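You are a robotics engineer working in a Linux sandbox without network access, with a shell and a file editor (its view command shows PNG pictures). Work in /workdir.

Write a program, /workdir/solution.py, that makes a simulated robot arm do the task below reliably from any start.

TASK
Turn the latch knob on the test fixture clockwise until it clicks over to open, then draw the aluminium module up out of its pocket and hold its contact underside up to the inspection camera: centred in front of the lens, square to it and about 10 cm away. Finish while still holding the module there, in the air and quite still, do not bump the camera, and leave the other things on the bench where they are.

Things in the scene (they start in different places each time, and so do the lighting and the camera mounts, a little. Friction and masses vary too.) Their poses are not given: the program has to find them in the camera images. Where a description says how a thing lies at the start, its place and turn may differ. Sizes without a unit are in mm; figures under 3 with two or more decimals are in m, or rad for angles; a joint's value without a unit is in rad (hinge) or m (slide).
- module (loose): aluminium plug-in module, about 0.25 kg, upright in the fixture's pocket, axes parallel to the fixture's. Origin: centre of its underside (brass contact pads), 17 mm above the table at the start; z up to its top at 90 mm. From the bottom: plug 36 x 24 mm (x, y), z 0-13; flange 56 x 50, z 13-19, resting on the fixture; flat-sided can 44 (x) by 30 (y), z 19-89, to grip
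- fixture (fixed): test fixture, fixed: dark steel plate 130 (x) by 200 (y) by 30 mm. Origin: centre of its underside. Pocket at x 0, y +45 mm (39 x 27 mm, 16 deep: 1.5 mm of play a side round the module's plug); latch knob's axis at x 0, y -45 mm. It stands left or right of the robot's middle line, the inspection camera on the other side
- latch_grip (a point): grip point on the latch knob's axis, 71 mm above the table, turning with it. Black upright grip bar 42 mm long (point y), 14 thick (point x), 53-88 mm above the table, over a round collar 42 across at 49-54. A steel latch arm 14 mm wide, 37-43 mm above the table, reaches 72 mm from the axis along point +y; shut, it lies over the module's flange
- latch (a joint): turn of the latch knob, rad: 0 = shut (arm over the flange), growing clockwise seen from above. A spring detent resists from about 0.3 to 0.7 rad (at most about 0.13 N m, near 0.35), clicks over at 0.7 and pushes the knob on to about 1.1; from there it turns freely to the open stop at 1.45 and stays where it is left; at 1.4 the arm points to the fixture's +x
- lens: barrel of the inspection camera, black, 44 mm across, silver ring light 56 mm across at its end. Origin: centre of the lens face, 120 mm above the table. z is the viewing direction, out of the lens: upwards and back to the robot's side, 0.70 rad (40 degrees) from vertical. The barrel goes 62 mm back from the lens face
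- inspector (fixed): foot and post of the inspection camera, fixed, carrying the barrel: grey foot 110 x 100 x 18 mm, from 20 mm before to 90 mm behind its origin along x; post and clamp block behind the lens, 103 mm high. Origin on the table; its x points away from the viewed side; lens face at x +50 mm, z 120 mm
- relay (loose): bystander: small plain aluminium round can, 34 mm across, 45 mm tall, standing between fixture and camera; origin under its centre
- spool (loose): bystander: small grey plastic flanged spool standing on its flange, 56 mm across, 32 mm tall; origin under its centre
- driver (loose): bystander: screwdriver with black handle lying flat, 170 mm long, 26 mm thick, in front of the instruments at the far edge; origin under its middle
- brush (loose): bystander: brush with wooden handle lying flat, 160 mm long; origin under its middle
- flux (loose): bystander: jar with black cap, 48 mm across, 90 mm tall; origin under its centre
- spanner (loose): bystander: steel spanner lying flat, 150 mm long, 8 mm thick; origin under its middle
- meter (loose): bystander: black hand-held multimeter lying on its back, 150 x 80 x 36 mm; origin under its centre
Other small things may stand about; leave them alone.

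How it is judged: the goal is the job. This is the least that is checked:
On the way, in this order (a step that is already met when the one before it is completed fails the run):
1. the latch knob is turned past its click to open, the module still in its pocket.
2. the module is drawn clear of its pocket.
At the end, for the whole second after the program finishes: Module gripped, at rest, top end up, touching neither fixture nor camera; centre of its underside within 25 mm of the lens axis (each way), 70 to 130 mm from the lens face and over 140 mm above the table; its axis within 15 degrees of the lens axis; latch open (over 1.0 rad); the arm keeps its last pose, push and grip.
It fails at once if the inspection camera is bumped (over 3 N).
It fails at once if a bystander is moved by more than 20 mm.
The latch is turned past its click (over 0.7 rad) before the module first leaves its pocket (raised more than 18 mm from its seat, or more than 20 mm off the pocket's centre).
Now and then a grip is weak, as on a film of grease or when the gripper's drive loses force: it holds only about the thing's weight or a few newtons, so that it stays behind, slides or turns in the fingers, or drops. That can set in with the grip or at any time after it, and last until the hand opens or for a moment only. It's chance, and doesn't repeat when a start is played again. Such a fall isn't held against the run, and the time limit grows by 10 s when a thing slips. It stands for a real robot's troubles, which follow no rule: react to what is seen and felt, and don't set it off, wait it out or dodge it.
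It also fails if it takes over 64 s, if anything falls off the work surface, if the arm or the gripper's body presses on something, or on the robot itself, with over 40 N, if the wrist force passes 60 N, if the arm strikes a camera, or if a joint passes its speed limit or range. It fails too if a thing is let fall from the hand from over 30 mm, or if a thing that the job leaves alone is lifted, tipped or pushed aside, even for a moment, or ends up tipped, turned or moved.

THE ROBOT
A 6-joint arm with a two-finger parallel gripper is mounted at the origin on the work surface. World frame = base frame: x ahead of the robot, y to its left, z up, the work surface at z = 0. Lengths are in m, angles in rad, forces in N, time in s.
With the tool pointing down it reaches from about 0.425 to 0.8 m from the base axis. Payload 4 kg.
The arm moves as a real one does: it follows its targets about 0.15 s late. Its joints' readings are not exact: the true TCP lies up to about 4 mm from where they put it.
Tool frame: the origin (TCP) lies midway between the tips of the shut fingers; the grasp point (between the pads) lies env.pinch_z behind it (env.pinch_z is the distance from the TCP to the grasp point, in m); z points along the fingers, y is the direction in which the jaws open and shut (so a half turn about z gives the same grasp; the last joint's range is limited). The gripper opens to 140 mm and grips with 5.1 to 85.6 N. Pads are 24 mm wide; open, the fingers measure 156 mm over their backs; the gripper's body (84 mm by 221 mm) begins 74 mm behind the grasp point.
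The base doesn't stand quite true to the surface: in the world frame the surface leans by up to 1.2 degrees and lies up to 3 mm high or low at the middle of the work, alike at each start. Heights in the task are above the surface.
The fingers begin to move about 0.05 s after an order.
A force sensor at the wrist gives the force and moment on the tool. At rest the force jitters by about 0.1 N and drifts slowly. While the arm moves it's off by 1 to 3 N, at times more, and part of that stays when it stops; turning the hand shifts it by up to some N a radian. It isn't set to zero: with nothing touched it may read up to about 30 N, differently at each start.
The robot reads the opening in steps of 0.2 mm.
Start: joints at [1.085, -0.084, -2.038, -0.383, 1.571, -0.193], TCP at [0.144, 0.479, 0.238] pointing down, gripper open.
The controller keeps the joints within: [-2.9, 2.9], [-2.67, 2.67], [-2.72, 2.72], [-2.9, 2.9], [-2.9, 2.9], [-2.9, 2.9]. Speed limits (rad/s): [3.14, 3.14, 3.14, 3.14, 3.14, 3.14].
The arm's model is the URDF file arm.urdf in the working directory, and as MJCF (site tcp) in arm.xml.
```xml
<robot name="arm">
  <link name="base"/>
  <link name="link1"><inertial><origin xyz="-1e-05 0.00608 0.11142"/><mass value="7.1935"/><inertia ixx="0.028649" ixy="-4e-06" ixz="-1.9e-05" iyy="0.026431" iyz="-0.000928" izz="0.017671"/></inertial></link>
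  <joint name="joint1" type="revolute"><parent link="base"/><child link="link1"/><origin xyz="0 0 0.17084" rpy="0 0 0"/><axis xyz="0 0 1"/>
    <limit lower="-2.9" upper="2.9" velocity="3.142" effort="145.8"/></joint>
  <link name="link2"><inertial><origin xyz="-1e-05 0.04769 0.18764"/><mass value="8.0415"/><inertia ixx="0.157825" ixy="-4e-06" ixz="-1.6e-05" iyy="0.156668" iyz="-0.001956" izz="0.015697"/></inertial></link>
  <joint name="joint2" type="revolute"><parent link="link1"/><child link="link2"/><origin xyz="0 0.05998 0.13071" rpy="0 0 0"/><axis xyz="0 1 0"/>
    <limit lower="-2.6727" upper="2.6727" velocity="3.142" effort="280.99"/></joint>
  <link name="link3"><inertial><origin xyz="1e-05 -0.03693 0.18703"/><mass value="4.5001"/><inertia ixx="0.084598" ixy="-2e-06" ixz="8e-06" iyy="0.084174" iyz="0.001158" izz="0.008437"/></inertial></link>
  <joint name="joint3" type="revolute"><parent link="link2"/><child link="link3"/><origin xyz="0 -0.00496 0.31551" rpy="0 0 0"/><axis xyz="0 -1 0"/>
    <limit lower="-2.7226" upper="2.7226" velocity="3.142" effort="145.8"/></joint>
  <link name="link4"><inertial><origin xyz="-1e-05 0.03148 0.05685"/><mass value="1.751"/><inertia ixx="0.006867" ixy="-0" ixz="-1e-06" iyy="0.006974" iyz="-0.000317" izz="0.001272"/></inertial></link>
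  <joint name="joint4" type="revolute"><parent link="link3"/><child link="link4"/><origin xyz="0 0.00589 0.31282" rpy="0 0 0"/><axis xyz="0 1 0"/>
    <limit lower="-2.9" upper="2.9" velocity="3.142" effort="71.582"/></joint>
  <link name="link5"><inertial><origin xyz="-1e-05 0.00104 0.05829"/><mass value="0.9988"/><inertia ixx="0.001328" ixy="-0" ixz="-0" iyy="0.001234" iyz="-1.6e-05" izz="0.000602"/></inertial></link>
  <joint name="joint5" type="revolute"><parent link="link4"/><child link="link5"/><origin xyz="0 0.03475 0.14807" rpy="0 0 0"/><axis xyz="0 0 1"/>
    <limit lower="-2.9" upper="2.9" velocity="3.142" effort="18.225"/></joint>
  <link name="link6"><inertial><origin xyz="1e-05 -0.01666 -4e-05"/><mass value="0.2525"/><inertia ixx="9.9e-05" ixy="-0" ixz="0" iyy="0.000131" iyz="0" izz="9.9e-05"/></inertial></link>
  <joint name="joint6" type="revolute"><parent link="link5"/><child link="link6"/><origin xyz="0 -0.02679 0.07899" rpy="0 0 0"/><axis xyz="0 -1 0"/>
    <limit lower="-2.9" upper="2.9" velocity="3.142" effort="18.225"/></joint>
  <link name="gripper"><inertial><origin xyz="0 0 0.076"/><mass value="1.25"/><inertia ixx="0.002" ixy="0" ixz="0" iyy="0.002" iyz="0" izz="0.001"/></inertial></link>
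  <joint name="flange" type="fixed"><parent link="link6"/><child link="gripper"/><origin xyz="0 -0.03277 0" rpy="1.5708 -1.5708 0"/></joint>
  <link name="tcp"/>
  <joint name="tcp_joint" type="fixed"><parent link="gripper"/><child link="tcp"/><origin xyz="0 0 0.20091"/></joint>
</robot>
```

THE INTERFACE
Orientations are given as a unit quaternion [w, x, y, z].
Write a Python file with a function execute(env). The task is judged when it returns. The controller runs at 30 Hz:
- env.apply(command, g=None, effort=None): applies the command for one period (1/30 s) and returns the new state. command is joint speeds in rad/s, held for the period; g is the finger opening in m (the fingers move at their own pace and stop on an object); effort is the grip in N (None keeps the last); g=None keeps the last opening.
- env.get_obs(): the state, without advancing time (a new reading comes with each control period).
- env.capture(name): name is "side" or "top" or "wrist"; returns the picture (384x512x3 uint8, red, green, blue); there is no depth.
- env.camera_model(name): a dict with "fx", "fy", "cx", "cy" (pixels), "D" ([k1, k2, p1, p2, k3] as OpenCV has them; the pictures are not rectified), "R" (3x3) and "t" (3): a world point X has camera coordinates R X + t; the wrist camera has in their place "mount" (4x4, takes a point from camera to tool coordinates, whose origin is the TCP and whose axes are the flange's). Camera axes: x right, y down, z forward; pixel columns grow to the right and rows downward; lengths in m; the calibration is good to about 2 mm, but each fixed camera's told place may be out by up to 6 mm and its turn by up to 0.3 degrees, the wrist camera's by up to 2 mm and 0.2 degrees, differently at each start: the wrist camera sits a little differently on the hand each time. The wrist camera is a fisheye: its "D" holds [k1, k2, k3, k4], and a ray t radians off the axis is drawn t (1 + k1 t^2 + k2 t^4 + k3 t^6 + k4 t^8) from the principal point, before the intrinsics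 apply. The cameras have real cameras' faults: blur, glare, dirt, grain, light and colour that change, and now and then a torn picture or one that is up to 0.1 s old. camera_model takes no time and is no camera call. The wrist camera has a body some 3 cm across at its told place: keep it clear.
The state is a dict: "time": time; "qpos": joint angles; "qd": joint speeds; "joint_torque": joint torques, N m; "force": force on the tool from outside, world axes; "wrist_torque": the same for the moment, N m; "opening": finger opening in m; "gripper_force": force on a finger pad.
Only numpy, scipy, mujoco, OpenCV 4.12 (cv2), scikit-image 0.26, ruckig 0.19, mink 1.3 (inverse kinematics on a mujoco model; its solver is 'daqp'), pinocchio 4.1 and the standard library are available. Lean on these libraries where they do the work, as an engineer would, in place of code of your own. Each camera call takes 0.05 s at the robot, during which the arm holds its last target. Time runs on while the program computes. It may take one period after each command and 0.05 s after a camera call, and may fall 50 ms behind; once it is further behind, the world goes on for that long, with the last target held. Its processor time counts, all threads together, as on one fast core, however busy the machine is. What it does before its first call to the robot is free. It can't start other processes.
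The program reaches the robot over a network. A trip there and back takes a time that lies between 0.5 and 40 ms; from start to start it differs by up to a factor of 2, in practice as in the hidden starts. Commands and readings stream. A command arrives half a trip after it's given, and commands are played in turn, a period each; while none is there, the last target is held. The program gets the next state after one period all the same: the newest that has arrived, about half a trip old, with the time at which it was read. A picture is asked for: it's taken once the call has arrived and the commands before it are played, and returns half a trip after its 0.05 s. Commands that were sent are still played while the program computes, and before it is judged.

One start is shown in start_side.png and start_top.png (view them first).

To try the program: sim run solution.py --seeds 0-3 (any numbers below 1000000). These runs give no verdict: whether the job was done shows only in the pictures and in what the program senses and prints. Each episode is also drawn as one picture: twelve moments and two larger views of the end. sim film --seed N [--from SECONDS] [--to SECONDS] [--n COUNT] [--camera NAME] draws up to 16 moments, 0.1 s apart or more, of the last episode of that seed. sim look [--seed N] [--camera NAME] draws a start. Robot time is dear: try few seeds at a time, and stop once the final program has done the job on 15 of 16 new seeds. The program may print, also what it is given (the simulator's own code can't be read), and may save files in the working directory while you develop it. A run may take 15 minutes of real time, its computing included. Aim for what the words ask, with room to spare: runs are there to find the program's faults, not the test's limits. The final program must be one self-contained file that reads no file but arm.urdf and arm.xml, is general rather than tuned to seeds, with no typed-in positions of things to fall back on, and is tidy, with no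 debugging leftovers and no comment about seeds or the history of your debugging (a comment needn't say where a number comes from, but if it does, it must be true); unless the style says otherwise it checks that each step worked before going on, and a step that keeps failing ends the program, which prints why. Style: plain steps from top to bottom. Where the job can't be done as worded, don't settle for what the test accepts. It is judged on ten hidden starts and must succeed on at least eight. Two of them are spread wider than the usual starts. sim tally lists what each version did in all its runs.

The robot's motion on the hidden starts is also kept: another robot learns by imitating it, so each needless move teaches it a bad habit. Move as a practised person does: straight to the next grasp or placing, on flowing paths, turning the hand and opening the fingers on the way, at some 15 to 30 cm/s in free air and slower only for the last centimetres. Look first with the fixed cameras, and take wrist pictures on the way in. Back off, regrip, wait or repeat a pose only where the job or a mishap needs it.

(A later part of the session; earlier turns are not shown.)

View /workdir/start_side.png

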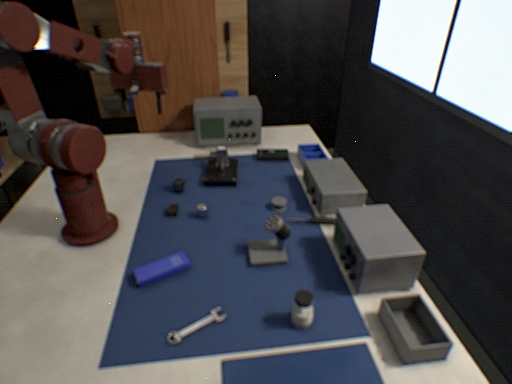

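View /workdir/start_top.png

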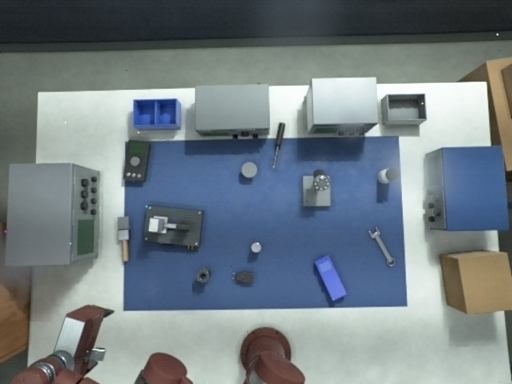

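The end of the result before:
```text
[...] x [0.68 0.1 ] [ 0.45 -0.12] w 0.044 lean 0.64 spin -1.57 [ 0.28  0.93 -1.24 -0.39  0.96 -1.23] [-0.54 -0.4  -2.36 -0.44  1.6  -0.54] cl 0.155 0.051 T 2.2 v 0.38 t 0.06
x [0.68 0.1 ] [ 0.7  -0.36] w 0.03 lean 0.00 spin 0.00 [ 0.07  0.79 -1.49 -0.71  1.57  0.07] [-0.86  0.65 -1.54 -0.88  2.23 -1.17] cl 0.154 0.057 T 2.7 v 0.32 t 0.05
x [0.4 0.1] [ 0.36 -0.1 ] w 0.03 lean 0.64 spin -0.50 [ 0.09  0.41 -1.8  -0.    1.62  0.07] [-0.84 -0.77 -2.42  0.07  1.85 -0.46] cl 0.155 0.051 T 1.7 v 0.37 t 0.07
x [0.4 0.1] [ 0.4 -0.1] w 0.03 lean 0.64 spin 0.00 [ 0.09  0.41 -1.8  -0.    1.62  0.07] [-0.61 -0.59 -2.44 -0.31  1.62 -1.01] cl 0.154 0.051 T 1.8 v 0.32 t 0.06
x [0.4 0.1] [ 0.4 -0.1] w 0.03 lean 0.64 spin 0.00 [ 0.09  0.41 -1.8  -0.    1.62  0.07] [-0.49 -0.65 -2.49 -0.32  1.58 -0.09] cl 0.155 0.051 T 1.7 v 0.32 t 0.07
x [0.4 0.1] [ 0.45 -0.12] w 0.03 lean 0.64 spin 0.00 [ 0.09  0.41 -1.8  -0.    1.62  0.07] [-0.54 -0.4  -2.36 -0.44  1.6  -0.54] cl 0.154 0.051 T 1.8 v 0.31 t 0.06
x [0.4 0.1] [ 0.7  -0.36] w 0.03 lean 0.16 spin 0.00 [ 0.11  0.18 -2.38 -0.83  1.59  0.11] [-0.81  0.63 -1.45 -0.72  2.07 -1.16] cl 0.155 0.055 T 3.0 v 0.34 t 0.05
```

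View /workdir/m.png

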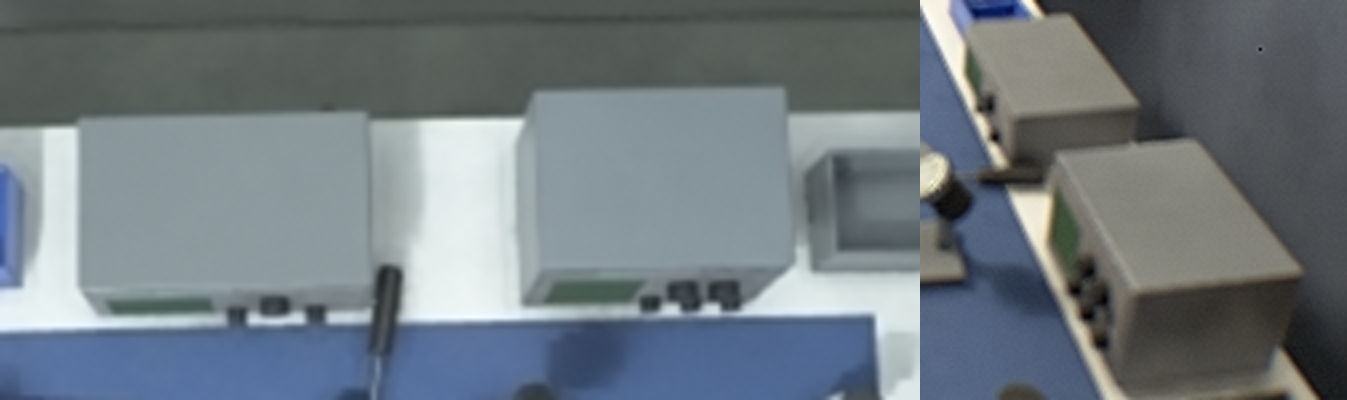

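```bash
cd /workdir; cat > part4.py <<'E'


# ---------------------------------------------------------------- the job

TRIES = 4
BAR_GRIP_HEIGHT = 0.075
LATCH_OPEN = 1.35                   # rad, just short of the stop
HOVER = 0.075                       # above the grip on the knob
BUMP = 20.0                         # N, an unexpected touch


def survey(robot):
    """Find the fixture and the inspector with the fixed cameras."""
    for _ in range(TRIES):
        bench = Bench(robot.look("top"), robot.look("side"))
        if bench.found > 0.4:
            return bench
    raise StepFailed("the fixed cameras do not show the fixture and the inspection camera")


def latch_pose(bench, angle):
    return bench.fixture @ KNOB @ pose(turn=(0, 0, -angle))


def knob_grasp(robot, bench, angle):
    """Tool pose on the grip bar, the wrist camera over the latch arm."""
    return latch_pose(bench, angle) @ pose((0, 0, BAR_GRIP_HEIGHT - robot.env.pinch_z), (0, 0, np.pi / 2)) @ DOWN


def come_over_knob(robot, bench):
    """Swing over the knob and fix the fixture's pose with the wrist camera."""
    robot.move([Leg(raised(knob_grasp(robot, bench, 0), HOVER), straight=False)], opening=0.045)
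    robot.settle()
    spans = {0: (0.016, 0.002), 1: (0.016, 0.002), 2: (0.006, 0.006)}
    for _ in range(TRIES):
        fixture, found = fit([robot.look("wrist")], SHUT_FIXTURE, bench.fixture, spans, ON_BENCH)
        if found > 0.4:
            return bench.correct(fixture)
    raise StepFailed("the wrist camera does not show the fixture where it should be")


def latch_angle(view, bench):
    """The latch's turn, read from where its steel arm shows."""
    angles = np.arange(0, 1.5, 0.12)
    others = [(MODULE, bench.fixture @ SEAT)]
    scores = [search([view], LATCH[:1], latch_pose(bench, angle), {0: (0.003, 0.001), 5: (0.06, 0.03)}, others)[1]
              for angle in angles]
    return angles[np.argmax(scores)]


def open_latch(robot, bench):
    """Grip the knob's bar and turn it clockwise past the click."""
    angle = 0.0
    for _ in range(TRIES):
        grasp = knob_grasp(robot, bench, angle)
        if not robot.move([Leg(grasp, 0.15)], 0.045, stop=lambda: np.linalg.norm(robot.push) > BUMP):
            robot.move([Leg(raised(robot.aim, 0.03))])
            raise StepFailed("the fingers struck something on the way to the knob")
        robot.close(effort=35)
        robot.move([Leg(robot.aim @ pose(turn=(0, 0, LATCH_OPEN - angle)))], yielding=True)
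        for _ in range(5):
            robot.step(robot.target + robot.give())
        robot.release(0.045)
        angle = latch_angle(robot.look("wrist"), bench)
        if angle > 1.05:
            return
        print(f"the latch stayed at {angle:.2f} rad; gripping it again")
    raise StepFailed("the latch does not stay open")


def pick(robot, bench, module, grip):
    grasp = module @ grip.tool
    rise = module[2, 3] + 0.09 + 0.03 - robot.aim[2, 3]
    over = raised(grasp, robot.aim[2, 3] + rise - grasp[2, 3])
    robot.move([Leg(raised(robot.aim, rise)), Leg(over, straight=False, overlap=0.025), Leg(grasp, 0.15, overlap=0.012)],
               grip.width + 0.03, stop=lambda: np.linalg.norm(robot.push) > BUMP)
    return robot.close(effort=60)


def execute(env):
    robot = Robot(env)
    try:
        bench = survey(robot)
        come_over_knob(robot, bench)
        open_latch(robot, bench)
        module = bench.fixture @ SEAT
        grip = choose_grip(robot, bench, module, robot.aim)
        print(pick(robot, bench, module, grip))
        robot.look("wrist")
        shown = shown_pose(bench, grip.spin) @ grip.tool
        robot.move([Leg(raised(robot.aim, CARRY_HEIGHT - module[2, 3])),
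                    Leg(raised(shown, 0.045), straight=False, overlap=0.07), Leg(shown, 0.15, overlap=0.06)])
        robot.settle()
        robot.look("wrist")
    except StepFailed as failure:
        print("Stopped:", failure)
E
cat > harness.py <<'E'


import pickle as _p, os as _os
_execute = execute
_REC = {'log': [], 'pics': [], 'calls': []}
class _Env:
    def __init__(s, env): s.e = env; s.pinch_z = env.pinch_z; s.g = None; s.f = None
    def get_obs(s): return s.e.get_obs()
    def camera_model(s, n): return s.e.camera_model(n)
    def apply(s, c, g=None, effort=None):
        if g is not None: s.g = g
        if effort is not None: s.f = effort
        g2, f2 = _fault(s, s.g, s.f)
        o = s.e.apply(c, g2, f2); _REC['log'].append((np.array(c), s.g, o)); return o
    def capture(s, n):
        im = s.e.capture(n); _REC['pics'].append((n, im, s.e.camera_model(n), s.e.get_obs())); return im
def _fault(s, g, f): return g, f
def _trace(name):
    f = globals()[name]
    def w(*a, **k):
        t = _ENV.get_obs()['time']; r = f(*a, **k); _REC['calls'].append((name, t, _ENV.get_obs()['time'], len(_REC['pics']), r)) 
        if name == 'survey': _REC['bench'] = r; _REC['bench0'] = dict(r.__dict__)
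        return r
    globals()[name] = w
for _n in ('survey come_over_knob open_latch latch_angle choose_grip pick fit seen_in_hand carry find_module set_down present').split():
    if _n in globals(): _trace(_n)
def execute(env):
    global _ENV
    _ENV = _Env(env)
    try:
        _execute(_ENV)
        _REC['end'] = env.get_obs()['time']
        for n in ('top', 'side', 'wrist'): _ENV.capture(n)
    finally:
        b = _REC.pop('bench', None); _REC['bench'] = b and b.__dict__
        _REC['calls'] = [c[:4] + ((c[4].__dict__ if hasattr(c[4], '__dict__') else c[4]),) for c in _REC['calls']]
        name = 'data/r_%03d_%d.pkl' % (len(_os.listdir('data')), _os.getpid())
        _p.dump(_REC, open(name, 'wb'))
        print(name, ' '.join('%s@%.1f' % (c[0], c[2]) + ('(%.2f)' % c[4][1] if c[0] == 'fit' else '(%.2f)' % c[4] if c[0] == 'latch_angle' else '') for c in _REC['calls']))
E
cat > build.sh <<'E'
cat part1.py part2.py part3.py part4.py > solution.py; cat solution.py harness.py > dev.py
E
sh build.sh; sim run dev.py --seeds 4-5
```

```text
seed 4: ran (12.52 s, 0.21 s of it while the program computed)
  peaks (forces smoothed over 0.04 s; joint_speed as a share of its limit): {'wrist_N': 45.48, 'joint_speed': 0.54}
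  printed:
    0.029729
    data/r_005_6068.pkl fit@0.2(0.75) fit@0.3(0.75) survey@0.3 fit@3.0(0.77) come_over_knob@3.0 latch_angle@5.9(1.32) open_latch@5.9 choose_grip@5.9 pick@8.0
seed 5: ran (13.37 s, 0.29 s of it while the program computed)
  peaks (forces smoothed over 0.04 s; joint_speed as a share of its limit): {'wrist_N': 51.23, 'joint_speed': 0.54}
  printed:
    0.043834
    data/r_004_6069.pkl fit@0.3(0.69) fit@0.3(0.75) survey@0.3 fit@3.2(0.71) come_over_knob@3.2 latch_angle@6.1(1.32) open_latch@6.1 choose_grip@6.1 pick@8.4
seed 4 drawn, picture: /workdir/pics/film_6_4.png
seed 5 drawn, picture: /workdir/pics/film_6_5.png
2 run
```

View /workdir/pics/film_6_5.png

```bash
cd /workdir; cat > plot.py <<'E'
import pickle,sys,numpy as np
import solution as S
np.set_printoptions(suppress=True,linewidth=190,precision=2)
r=pickle.load(open(sys.argv[1],'rb')); a,b,k=float(sys.argv[2]),float(sys.argv[3]),int(sys.argv[4])
F=r['bench']['fixture']; f0=None
for c,g,o in r['log'][::k]:
    if a<=o['time']<=b:
        if f0 is None: f0=o['force']
        T=S.inv(F)@S.tool_pose(o['qpos'])
        print('%.2f'%o['time'],T[:3,3]*1000,'yaw %.2f'%np.arctan2(T[1,0],T[0,0]),'F',(o['force']-f0)@F[:3,:3],'M',o['wrist_torque'],'op %.1f gf %.1f'%(o['opening']*1e3,o['gripper_force']))
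E
python plot.py data/r_004* 3 9.2 2; python plot.py data/r_005* 3.7 6 2
```

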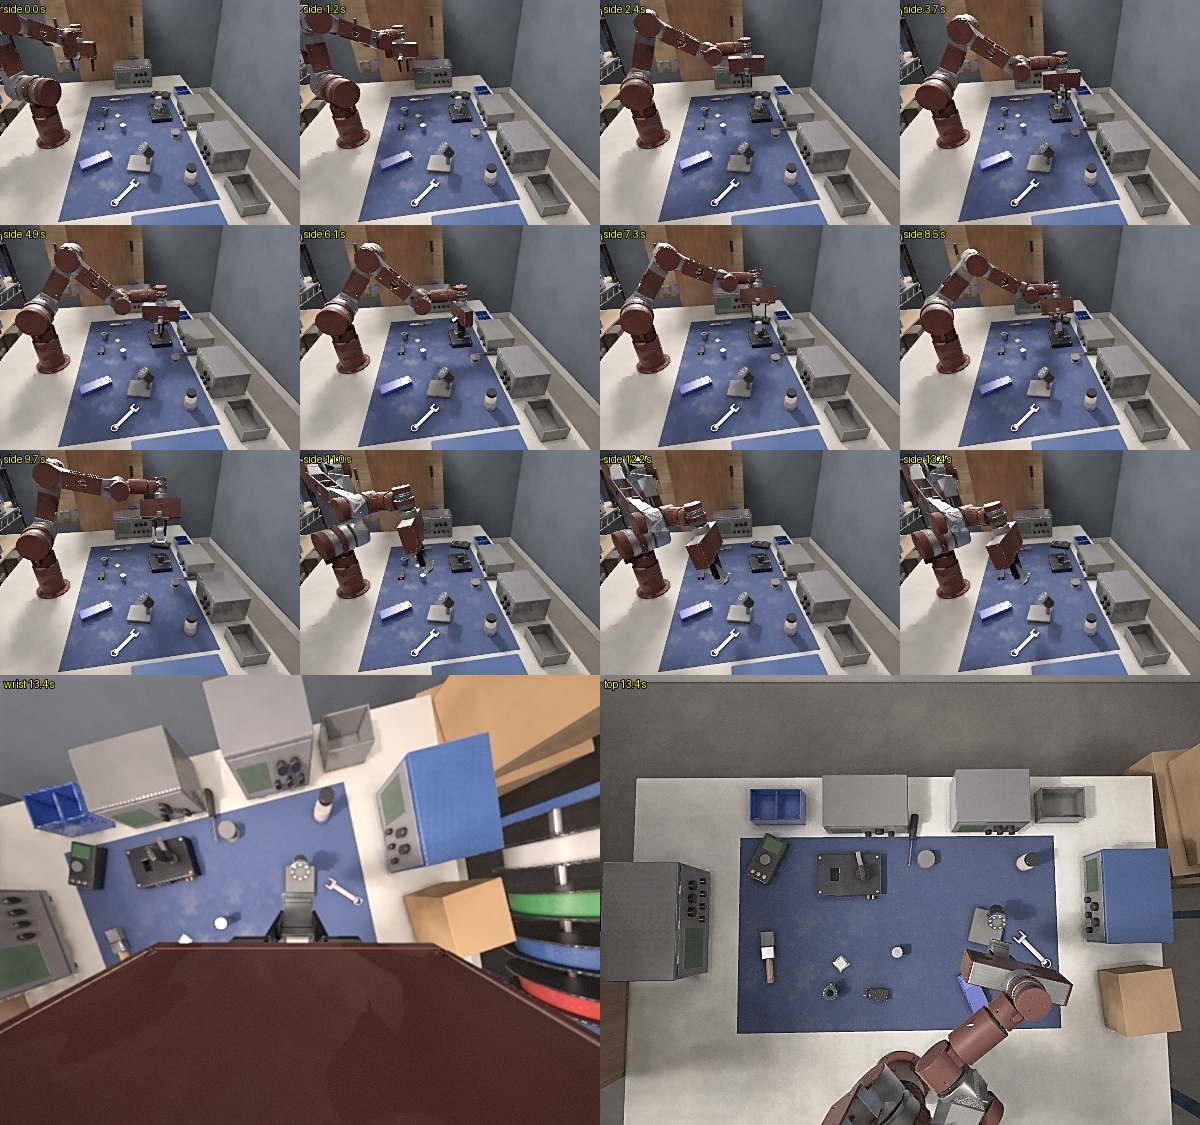

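```text
3.05 [ -0.3  -43.05 140.35] yaw 1.56 F [0. 0. 0.] M [-0.57 -0.15  0.34] op 44.9 gf 0.0
3.12 [  0.49 -42.97 141.22] yaw 1.56 F [-0.11  0.24  0.39] M [-0.55 -0.15  0.33] op 44.9 gf 0.0
3.23 [  0.52 -43.01 141.18] yaw 1.56 F [-0.03  0.25  0.23] M [-0.56 -0.13  0.35] op 44.9 gf 0.0
3.30 [  0.73 -43.03 141.41] yaw 1.56 F [-0.32  0.31  0.67] M [-0.54 -0.13  0.33] op 44.9 gf 0.0
3.37 [  1.03 -43.27 141.63] yaw 1.56 F [-0.3   0.53  0.2 ] M [-0.56 -0.11  0.35] op 44.9 gf 0.0
3.43 [  2.04 -43.46 141.96] yaw 1.56 F [-0.61  0.06  0.57] M [-0.55 -0.13  0.33] op 44.9 gf 0.0
3.50 [  3.18 -43.65 140.13] yaw 1.56 F [-0.05 -0.11  1.42] M [-0.55 -0.17  0.35] op 44.9 gf 0.0
3.57 [  2.92 -44.   133.59] yaw 1.56 F [0.52 0.05 1.42] M [-0.56 -0.14  0.35] op 44.9 gf 0.0
3.63 [  1.88 -44.41 123.78] yaw 1.56 F [-0.79  0.7  -0.31] M [-0.56 -0.13  0.34] op 44.9 gf 0.0
3.70 [  1.13 -44.77 113.39] yaw 1.56 F [ 0.34  1.06 -0.24] M [-0.56 -0.12  0.34] op 44.9 gf 0.0
3.77 [  1.05 -45.08 103.56] yaw 1.56 F [ 0.52 -0.54  0.23] M [-0.56 -0.13  0.36] op 44.9 gf 0.0
3.83 [  1.06 -45.35  93.74] yaw 1.57 F [ 0.52 -0.48 -0.85] M [-0.56 -0.15  0.34] op 44.9 gf 0.0
3.90 [  0.81 -45.62  83.92] yaw 1.57 F [ 0.31  0.96 -1.48] M [-0.54 -0.16  0.34] op 44.9 gf 0.0
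3.97 [  0.25 -45.91  75.  ] yaw 1.57 F [ 0.42  0.46 -0.24] M [-0.56 -0.15  0.34] op 44.9 gf 0.0
4.03 [ -0.2  -46.12  68.59] yaw 1.57 F [ 0.73 -0.22 -0.52] M [-0.57 -0.14  0.36] op 44.9 gf 0.0
4.10 [  0.06 -46.18  65.67] yaw 1.57 F [-0.3   0.29 -0.41] M [-0.56 -0.14  0.35] op 44.9 gf 0.0
4.17 [  0.8  -46.15  65.24] yaw 1.57 F [-0.08  0.24  0.18] M [-0.56 -0.15  0.36] op 44.1 gf 0.0
4.23 [  1.32 -46.09  65.53] yaw 1.57 F [-0.19  0.18  0.42] M [-0.55 -0.14  0.34] op 34.5 gf 0.0
4.30 [  1.43 -46.12  65.52] yaw 1.57 F [-0.29  0.2   0.35] M [-0.56 -0.14  0.36] op 20.8 gf 0.0
4.37 [ -0.43 -45.94  65.27] yaw 1.57 F [-40.8   -4.2   38.29] M [-1.89  9.77  0.26] op 13.9 gf 35.1
4.43 [ -0.45 -46.07  65.28] yaw 1.57 F [-40.45  -1.46  38.58] M [-1.01  9.74  0.29] op 13.9 gf 35.2
4.50 [ -0.7  -45.99  65.36] yaw 1.57 F [-32.08  -2.82  28.22] M [-1.47  7.54  0.28] op 13.9 gf 35.0
4.57 [ -0.87 -46.08  65.43] yaw 1.57 F [-24.71  -0.98  20.84] M [-0.86  5.72  0.32] op 13.9 gf 34.9
4.63 [ -1.08 -46.03  65.5 ] yaw 1.56 F [-14.69  -1.48  11.81] M [-1.04  3.35  0.34] op 13.9 gf 34.8
4.70 [ -1.21 -46.09  65.54] yaw 1.53 F [-7.87 -0.26  5.32] M [-0.64  1.55  0.38] op 13.9 gf 34.8
4.77 [ -1.3  -46.11  65.59] yaw 1.48 F [-1.99  0.18 -0.98] M [-0.62 -0.14  0.4 ] op 13.9 gf 34.8
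4.83 [ -1.31 -46.14  65.64] yaw 1.40 F [ 1.84  1.02 -4.21] M [-0.51 -0.89  0.4 ] op 13.9 gf 34.9
4.90 [ -1.31 -46.18  65.64] yaw 1.30 F [ 4.29  2.04 -6.17] M [-0.49 -1.41  0.42] op 13.9 gf 34.9
4.97 [ -1.27 -46.2   65.66] yaw 1.20 F [ 4.64  1.77 -6.59] M [-0.53 -1.53  0.51] op 13.9 gf 34.9
5.03 [ -1.23 -46.29  65.65] yaw 1.09 F [ 6.91  1.94 -6.92] M [-0.54 -1.73  0.5 ] op 13.9 gf 34.9
5.10 [ -1.2  -46.31  65.64] yaw 0.97 F [ 8.12  2.86 -7.73] M [-0.58 -1.99  0.46] op 13.9 gf 34.9
5.17 [ -1.14 -46.38  65.68] yaw 0.86 F [ 9.6   0.72 -7.7 ] M [-0.62 -2.14  0.4 ] op 13.9 gf 34.9
5.23 [ -1.11 -46.46  65.67] yaw 0.75 F [ 9.73  0.84 -8.86] M [-0.6  -2.3   0.35] op 13.9 gf 34.9
5.30 [ -1.04 -46.52  65.67] yaw 0.63 F [ 8.87 -0.06 -8.7 ] M [-0.65 -2.01  0.27] op 13.9 gf 34.9
5.37 [ -0.97 -46.59  65.64] yaw 0.52 F [ 5.44  0.55 -5.76] M [-0.75 -1.33  0.21] op 13.9 gf 34.9
5.43 [ -0.9  -46.64  65.62] yaw 0.42 F [ 2.79 -0.75 -3.41] M [-0.85 -0.63  0.3 ] op 13.9 gf 34.9
5.50 [ -0.84 -46.7   65.61] yaw 0.34 F [ 0.86 -0.39 -1.04] M [-0.9  -0.12  0.27] op 13.9 gf 34.9
5.57 [ -0.82 -46.76  65.6 ] yaw 0.28 F [ 0.43 -1.46 -0.35] M [-0.92  0.16  0.23] op 13.9 gf 34.9
5.63 [ -0.81 -46.76  65.61] yaw 0.25 F [-0.84 -1.32 -0.03] M [-0.95  0.26  0.23] op 13.9 gf 34.9
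5.70 [ -0.8  -46.76  65.6 ] yaw 0.23 F [-0.6  -1.39  0.29] M [-0.96  0.36  0.22] op 13.9 gf 34.9
5.77 [ -0.77 -46.76  65.6 ] yaw 0.23 F [-2.09 -1.24  1.47] M [-0.99  0.67  0.21] op 13.9 gf 34.9
5.83 [ -0.58 -46.6   65.69] yaw 0.22 F [-0.15 -1.13  0.58] M [-0.79 -0.15  0.23] op 14.8 gf 0.0
5.90 [ -0.16 -46.05  66.14] yaw 0.22 F [0.2  0.41 0.31] M [-0.63 -0.17  0.22] op 24.5 gf 0.0
5.97 [ -0.07 -46.21  66.14] yaw 0.22 F [0.01 0.08 0.28] M [-0.66 -0.17  0.23] op 37.5 gf 0.0
6.14 [ -0.18 -46.15  65.89] yaw 0.22 F [0.47 0.69 0.11] M [-0.65 -0.18  0.21] op 44.9 gf 0.0
6.21 [ -0.16 -46.31  65.88] yaw 0.22 F [ 0.37  0.03 -0.07] M [-0.68 -0.19  0.22] op 49.7 gf 0.0
6.28 [ -0.4  -46.13  65.81] yaw 0.22 F [ 0.56  0.78 -0.16] M [-0.65 -0.24  0.21] op 62.1 gf 0.0
6.34 [ -1.83 -46.37  66.52] yaw 0.22 F [ 0.29  0.02 -1.67] M [-0.65 -0.19  0.23] op 71.0 gf 0.0
6.41 [ -2.64 -46.5   72.02] yaw 0.22 F [ 0.26 -0.17 -2.38] M [-0.67 -0.15  0.23] op 73.3 gf 0.0
6.47 [ -1.71 -46.32  83.72] yaw 0.22 F [ 0.49 -0.21 -1.7 ] M [-0.65 -0.21  0.21] op 73.8 gf 0.0
6.54 [ -0.4  -46.47  98.47] yaw 0.22 F [ 1.09  0.16 -1.36] M [-0.67 -0.18  0.25] op 74.0 gf 0.0
6.61 [  0.7  -46.55 113.43] yaw 0.22 F [ 0.49  0.59 -0.24] M [-0.67 -0.19  0.22] op 74.0 gf 0.0
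6.67 [  1.79 -46.44 126.11] yaw 0.23 F [ 1.   -0.34  2.41] M [-0.71 -0.18  0.21] op 74.0 gf 0.0
6.74 [  2.43 -45.47 133.75] yaw 0.27 F [-0.71 -2.25  2.68] M [-0.76 -0.19  0.2 ] op 74.0 gf 0.0
6.81 [  2.05 -42.2  135.85] yaw 0.34 F [-0.42 -0.97  0.88] M [-0.73 -0.16  0.26] op 74.0 gf 0.0
6.88 [  1.61 -36.   135.46] yaw 0.44 F [ 1.04  0.89 -0.37] M [-0.63 -0.23  0.3 ] op 74.0 gf 0.0
6.94 [  1.31 -27.81 134.08] yaw 0.57 F [ 0.39  0.83 -1.16] M [-0.49 -0.27  0.33] op 74.0 gf 0.0
7.01 [  1.06 -18.87 132.75] yaw 0.70 F [ 1.19  0.32 -0.01] M [-0.38 -0.24  0.39] op 74.0 gf 0.0
7.08 [  1.02  -9.53 132.12] yaw 0.84 F [-0.79 -0.27 -0.09] M [-0.27 -0.24  0.41] op 74.0 gf 0.0
7.14 [  1.1    0.1  132.23] yaw 0.99 F [-1.    0.1  -0.25] M [-0.16 -0.23  0.44] op 74.0 gf 0.0
7.21 [  1.19  10.1  132.98] yaw 1.14 F [-0.94  1.6   0.68] M [-0.04 -0.23  0.45] op 74.0 gf 0.0
7.28 [  1.14  20.3  134.13] yaw 1.28 F [ 0.47 -0.16  1.61] M [ 0.13 -0.18  0.45] op 74.0 gf 0.0
7.34 [  1.    29.62 135.24] yaw 1.40 F [-1.06  2.15  0.92] M [ 0.26 -0.15  0.46] op 74.0 gf 0.0
7.41 [  1.12  36.16 135.45] yaw 1.48 F [-0.37  1.07  1.32] M [ 0.33 -0.11  0.42] op 74.0 gf 0.0
7.47 [  1.54  39.12 133.45] yaw 1.53 F [0.67 1.4  1.05] M [ 0.28 -0.13  0.41] op 74.0 gf 0.0
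7.54 [  1.88  39.65 128.12] yaw 1.55 F [-0.8   0.58  1.26] M [ 0.28 -0.09  0.38] op 74.0 gf 0.0
7.61 [  2.3   39.17 120.25] yaw 1.56 F [ 0.36 -0.3   0.75] M [ 0.25 -0.14  0.4 ] op 74.0 gf 0.0
7.67 [  1.94  38.44 110.11] yaw 1.56 F [-0.3   0.42 -0.22] M [ 0.25 -0.12  0.4 ] op 74.0 gf 0.0
7.74 [ 1.29 38.32 99.51] yaw 1.57 F [-0.17  0.88 -0.81] M [ 0.28 -0.09  0.39] op 74.0 gf 0.0
7.81 [ 1.17 38.44 89.6 ] yaw 1.57 F [-0.09  0.81  0.07] M [ 0.31 -0.12  0.39] op 74.0 gf 0.0
7.88 [ 1.16 38.21 80.03] yaw 1.57 F [ 0.31 -0.53 -0.  ] M [ 0.27 -0.12  0.41] op 74.0 gf 0.0
7.94 [ 0.64 38.1  71.1 ] yaw 1.57 F [ 1.03  0.52 -1.19] M [ 0.32 -0.13  0.4 ] op 74.0 gf 0.0
8.01 [ 0.09 38.04 64.4 ] yaw 1.57 F [ 0.35  1.07 -1.18] M [ 0.34 -0.09  0.39] op 74.0 gf 0.0
8.07 [ 0.27 37.89 61.14] yaw 1.57 F [ 0.21  0.41 -0.68] M [ 0.32 -0.1   0.38] op 74.0 gf 0.0
8.14 [ 1.05 38.07 60.67] yaw 1.57 F [ 0.26  0.42 -0.49] M [ 0.28 -0.11  0.37] op 73.1 gf 0.0
8.21 [ 1.6  38.49 61.03] yaw 1.57 F [-0.04  0.5   0.63] M [ 0.28 -0.11  0.4 ] op 63.4 gf 0.0
8.28 [ 1.64 38.74 60.99] yaw 1.57 F [-0.06  0.79  0.02] M [ 0.29 -0.11  0.38] op 49.9 gf 0.0
8.34 [ 1.08 39.3  60.78] yaw 1.57 F [-11.07   0.77  10.61] M [-0.73  2.53 -0.93] op 43.8 gf 60.0
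8.41 [ 1.04 39.34 60.78] yaw 1.57 F [-6.69  0.66  5.44] M [-0.25  1.31 -0.37] op 43.8 gf 59.9
8.53 [ 1.02 39.33 60.78] yaw 1.57 F [-5.49  0.31  5.3 ] M [-0.27  1.06 -0.27] op 43.8 gf 59.9
8.59 [ 1.03 39.35 60.78] yaw 1.57 F [-5.48  0.77  5.29] M [-0.17  1.04 -0.24] op 43.8 gf 59.9
8.66 [ 0.68 39.18 60.85] yaw 1.57 F [ 1.2   1.47 -2.35] M [ 0.6  -0.26  0.46] op 43.8 gf 59.9
8.72 [-1.58 38.13 62.27] yaw 1.57 F [ 1.25  0.06 -5.54] M [ 0.66 -0.12  0.4 ] op 43.8 gf 59.9
8.79 [-1.58 37.86 71.23] yaw 1.57 F [ 3.27  0.28 -4.93] M [ 0.69 -0.55  0.57] op 43.8 gf 59.9
8.86 [-1.03 38.53 86.31] yaw 1.57 F [ 0.31  0.89 -3.9 ] M [ 0.65 -0.15  0.42] op 43.8 gf 59.9
8.93 [ -0.32  38.88 104.48] yaw 1.57 F [ 0.66  1.53 -2.3 ] M [ 0.65 -0.11  0.39] op 43.8 gf 59.9
8.99 [  0.77  38.52 124.48] yaw 1.57 F [-0.59 -0.58 -2.14] M [ 0.54 -0.15  0.41] op 43.8 gf 59.9
9.06 [  1.3   38.83 144.67] yaw 1.57 F [-0.22  0.16 -2.27] M [ 0.55 -0.12  0.41] op 43.8 gf 59.9
9.12 [  1.41  39.03 164.61] yaw 1.57 F [-1.    2.4  -1.49] M [ 0.6  -0.12  0.38] op 43.8 gf 59.9
9.19 [  1.47  38.09 184.23] yaw 1.57 F [-0.48  1.79 -1.91] M [ 0.68 -0.12  0.41] op 43.8 gf 59.9
3.73 [  0.51 -45.25  80.67] yaw 1.57 F [0. 0. 0.] M [-0.02  0.3  -0.09] op 44.9 gf 0.0
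3.80 [  0.17 -45.57  72.54] yaw 1.57 F [-0.94 -0.26 -1.18] M [-0.04  0.3  -0.1 ] op 44.9 gf 0.0
3.87 [ -0.09 -45.75  67.1 ] yaw 1.57 F [-1.14  0.01 -1.76] M [-0.02  0.33 -0.09] op 44.9 gf 0.0
3.93 [  0.24 -45.8   64.88] yaw 1.57 F [-0.83 -0.   -1.21] M [-0.02  0.31 -0.09] op 44.9 gf 0.0
4.00 [  0.96 -45.82  64.72] yaw 1.57 F [-0.9  -0.23 -0.83] M [-0.03  0.29 -0.09] op 40.1 gf 0.0
4.07 [  1.4  -45.84  64.93] yaw 1.57 F [-1.17  0.02 -0.7 ] M [-0.03  0.31 -0.09] op 27.8 gf 0.0
4.13 [  0.41 -45.93  64.64] yaw 1.57 F [-51.77   1.55  50.45] M [ 0.47 12.69 -0.03] op 13.9 gf 30.1
4.20 [ -0.09 -45.84  64.8 ] yaw 1.57 F [-31.69   0.07  28.84] M [ 0.03  7.34 -0.07] op 13.9 gf 35.0
4.27 [ -0.15 -45.82  64.86] yaw 1.57 F [-25.58  -0.76  23.18] M [-0.27  5.82 -0.08] op 13.9 gf 35.0
4.33 [ -0.22 -45.87  64.88] yaw 1.57 F [-20.2    0.59  18.18] M [ 0.08  4.7  -0.06] op 13.9 gf 35.0
4.40 [ -0.37 -45.84  64.97] yaw 1.57 F [-10.4   -0.6    6.92] M [-0.21  2.25 -0.07] op 13.9 gf 35.0
4.47 [ -0.49 -45.85  65.03] yaw 1.55 F [-2.5  -0.04 -2.59] M [-0.13  0.27 -0.05] op 13.9 gf 35.0
4.53 [ -0.58 -45.86  65.07] yaw 1.51 F [ 2.85  0.09 -7.89] M [-0.08 -0.93 -0.08] op 13.9 gf 35.1
4.60 [ -0.62 -45.88  65.08] yaw 1.44 F [ 3.92  0.01 -9.71] M [-0.1  -1.32 -0.09] op 13.9 gf 35.1
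4.67 [ -0.64 -45.88  65.07] yaw 1.35 F [ 4.04  0.53 -8.99] M [-0.07 -1.21 -0.09] op 13.9 gf 35.1
4.73 [ -0.68 -45.87  65.06] yaw 1.25 F [ 3.61 -0.51 -7.32] M [-0.08 -0.95  0.03] op 13.9 gf 35.0
4.80 [ -0.69 -45.86  65.08] yaw 1.14 F [ 2.48 -0.59 -5.87] M [-0.11 -0.75  0.02] op 13.9 gf 35.0
4.87 [ -0.72 -45.85  65.05] yaw 1.03 F [ 2.35  1.67 -4.89] M [-0.11 -0.61  0.01] op 13.9 gf 35.0
4.93 [ -0.74 -45.83  65.05] yaw 0.92 F [-0.07  0.59 -5.4 ] M [-0.08 -0.41 -0.05] op 13.9 gf 35.0
5.00 [ -0.77 -45.81  65.04] yaw 0.80 F [-0.07  1.13 -4.86] M [-0.06 -0.29 -0.11] op 13.9 gf 35.0
5.07 [ -0.78 -45.8   65.04] yaw 0.69 F [-1.13  2.17 -5.35] M [-0.05 -0.15 -0.15] op 13.9 gf 35.0
5.13 [ -0.8  -45.76  65.04] yaw 0.58 F [-0.93  1.93 -3.82] M [-0.02 -0.04 -0.18] op 13.9 gf 35.0
5.20 [ -0.82 -45.73  65.03] yaw 0.47 F [-1.77  0.87 -4.34] M [-0.    0.04 -0.18] op 13.9 gf 35.0
5.27 [ -0.81 -45.71  65.04] yaw 0.38 F [-1.38  0.53 -3.05] M [ 0.02  0.13 -0.08] op 13.9 gf 35.0
5.33 [ -0.81 -45.69  65.05] yaw 0.31 F [-2.02  0.46 -3.05] M [ 0.02  0.17 -0.09] op 13.9 gf 35.0
5.40 [ -0.82 -45.67  65.04] yaw 0.26 F [-2.67  1.19 -3.15] M [ 0.04  0.22 -0.08] op 13.9 gf 35.0
5.47 [ -0.84 -45.66  65.03] yaw 0.24 F [-2.67  1.03 -2.95] M [ 0.04  0.24 -0.08] op 13.9 gf 35.0
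5.53 [ -0.83 -45.66  65.04] yaw 0.23 F [-2.28  0.95 -3.16] M [ 0.03  0.23 -0.08] op 13.9 gf 35.0
5.60 [ -0.83 -45.66  65.03] yaw 0.23 F [-2.34  1.52 -2.72] M [ 0.06  0.24 -0.08] op 13.9 gf 35.0
5.67 [ -0.4  -45.79  65.44] yaw 0.22 F [-0.87  0.43 -0.5 ] M [ 0.01  0.25 -0.08] op 18.7 gf 0.0
5.73 [  0.04 -45.96  65.83] yaw 0.22 F [-0.42  0.11 -0.19] M [-0.03  0.23 -0.09] op 31.0 gf 0.0
5.80 [ -0.25 -45.83  65.55] yaw 0.22 F [-1.21  0.39 -0.92] M [-0.02  0.29 -0.07] op 41.2 gf 0.0
5.92 [ -0.16 -45.87  65.64] yaw 0.22 F [-0.98  0.19 -0.7 ] M [-0.02  0.26 -0.07] op 45.6 gf 0.0
5.99 [ -0.39 -45.89  65.45] yaw 0.22 F [-0.85  0.23 -0.43] M [-0.03  0.24 -0.09] op 54.7 gf 0.0
```

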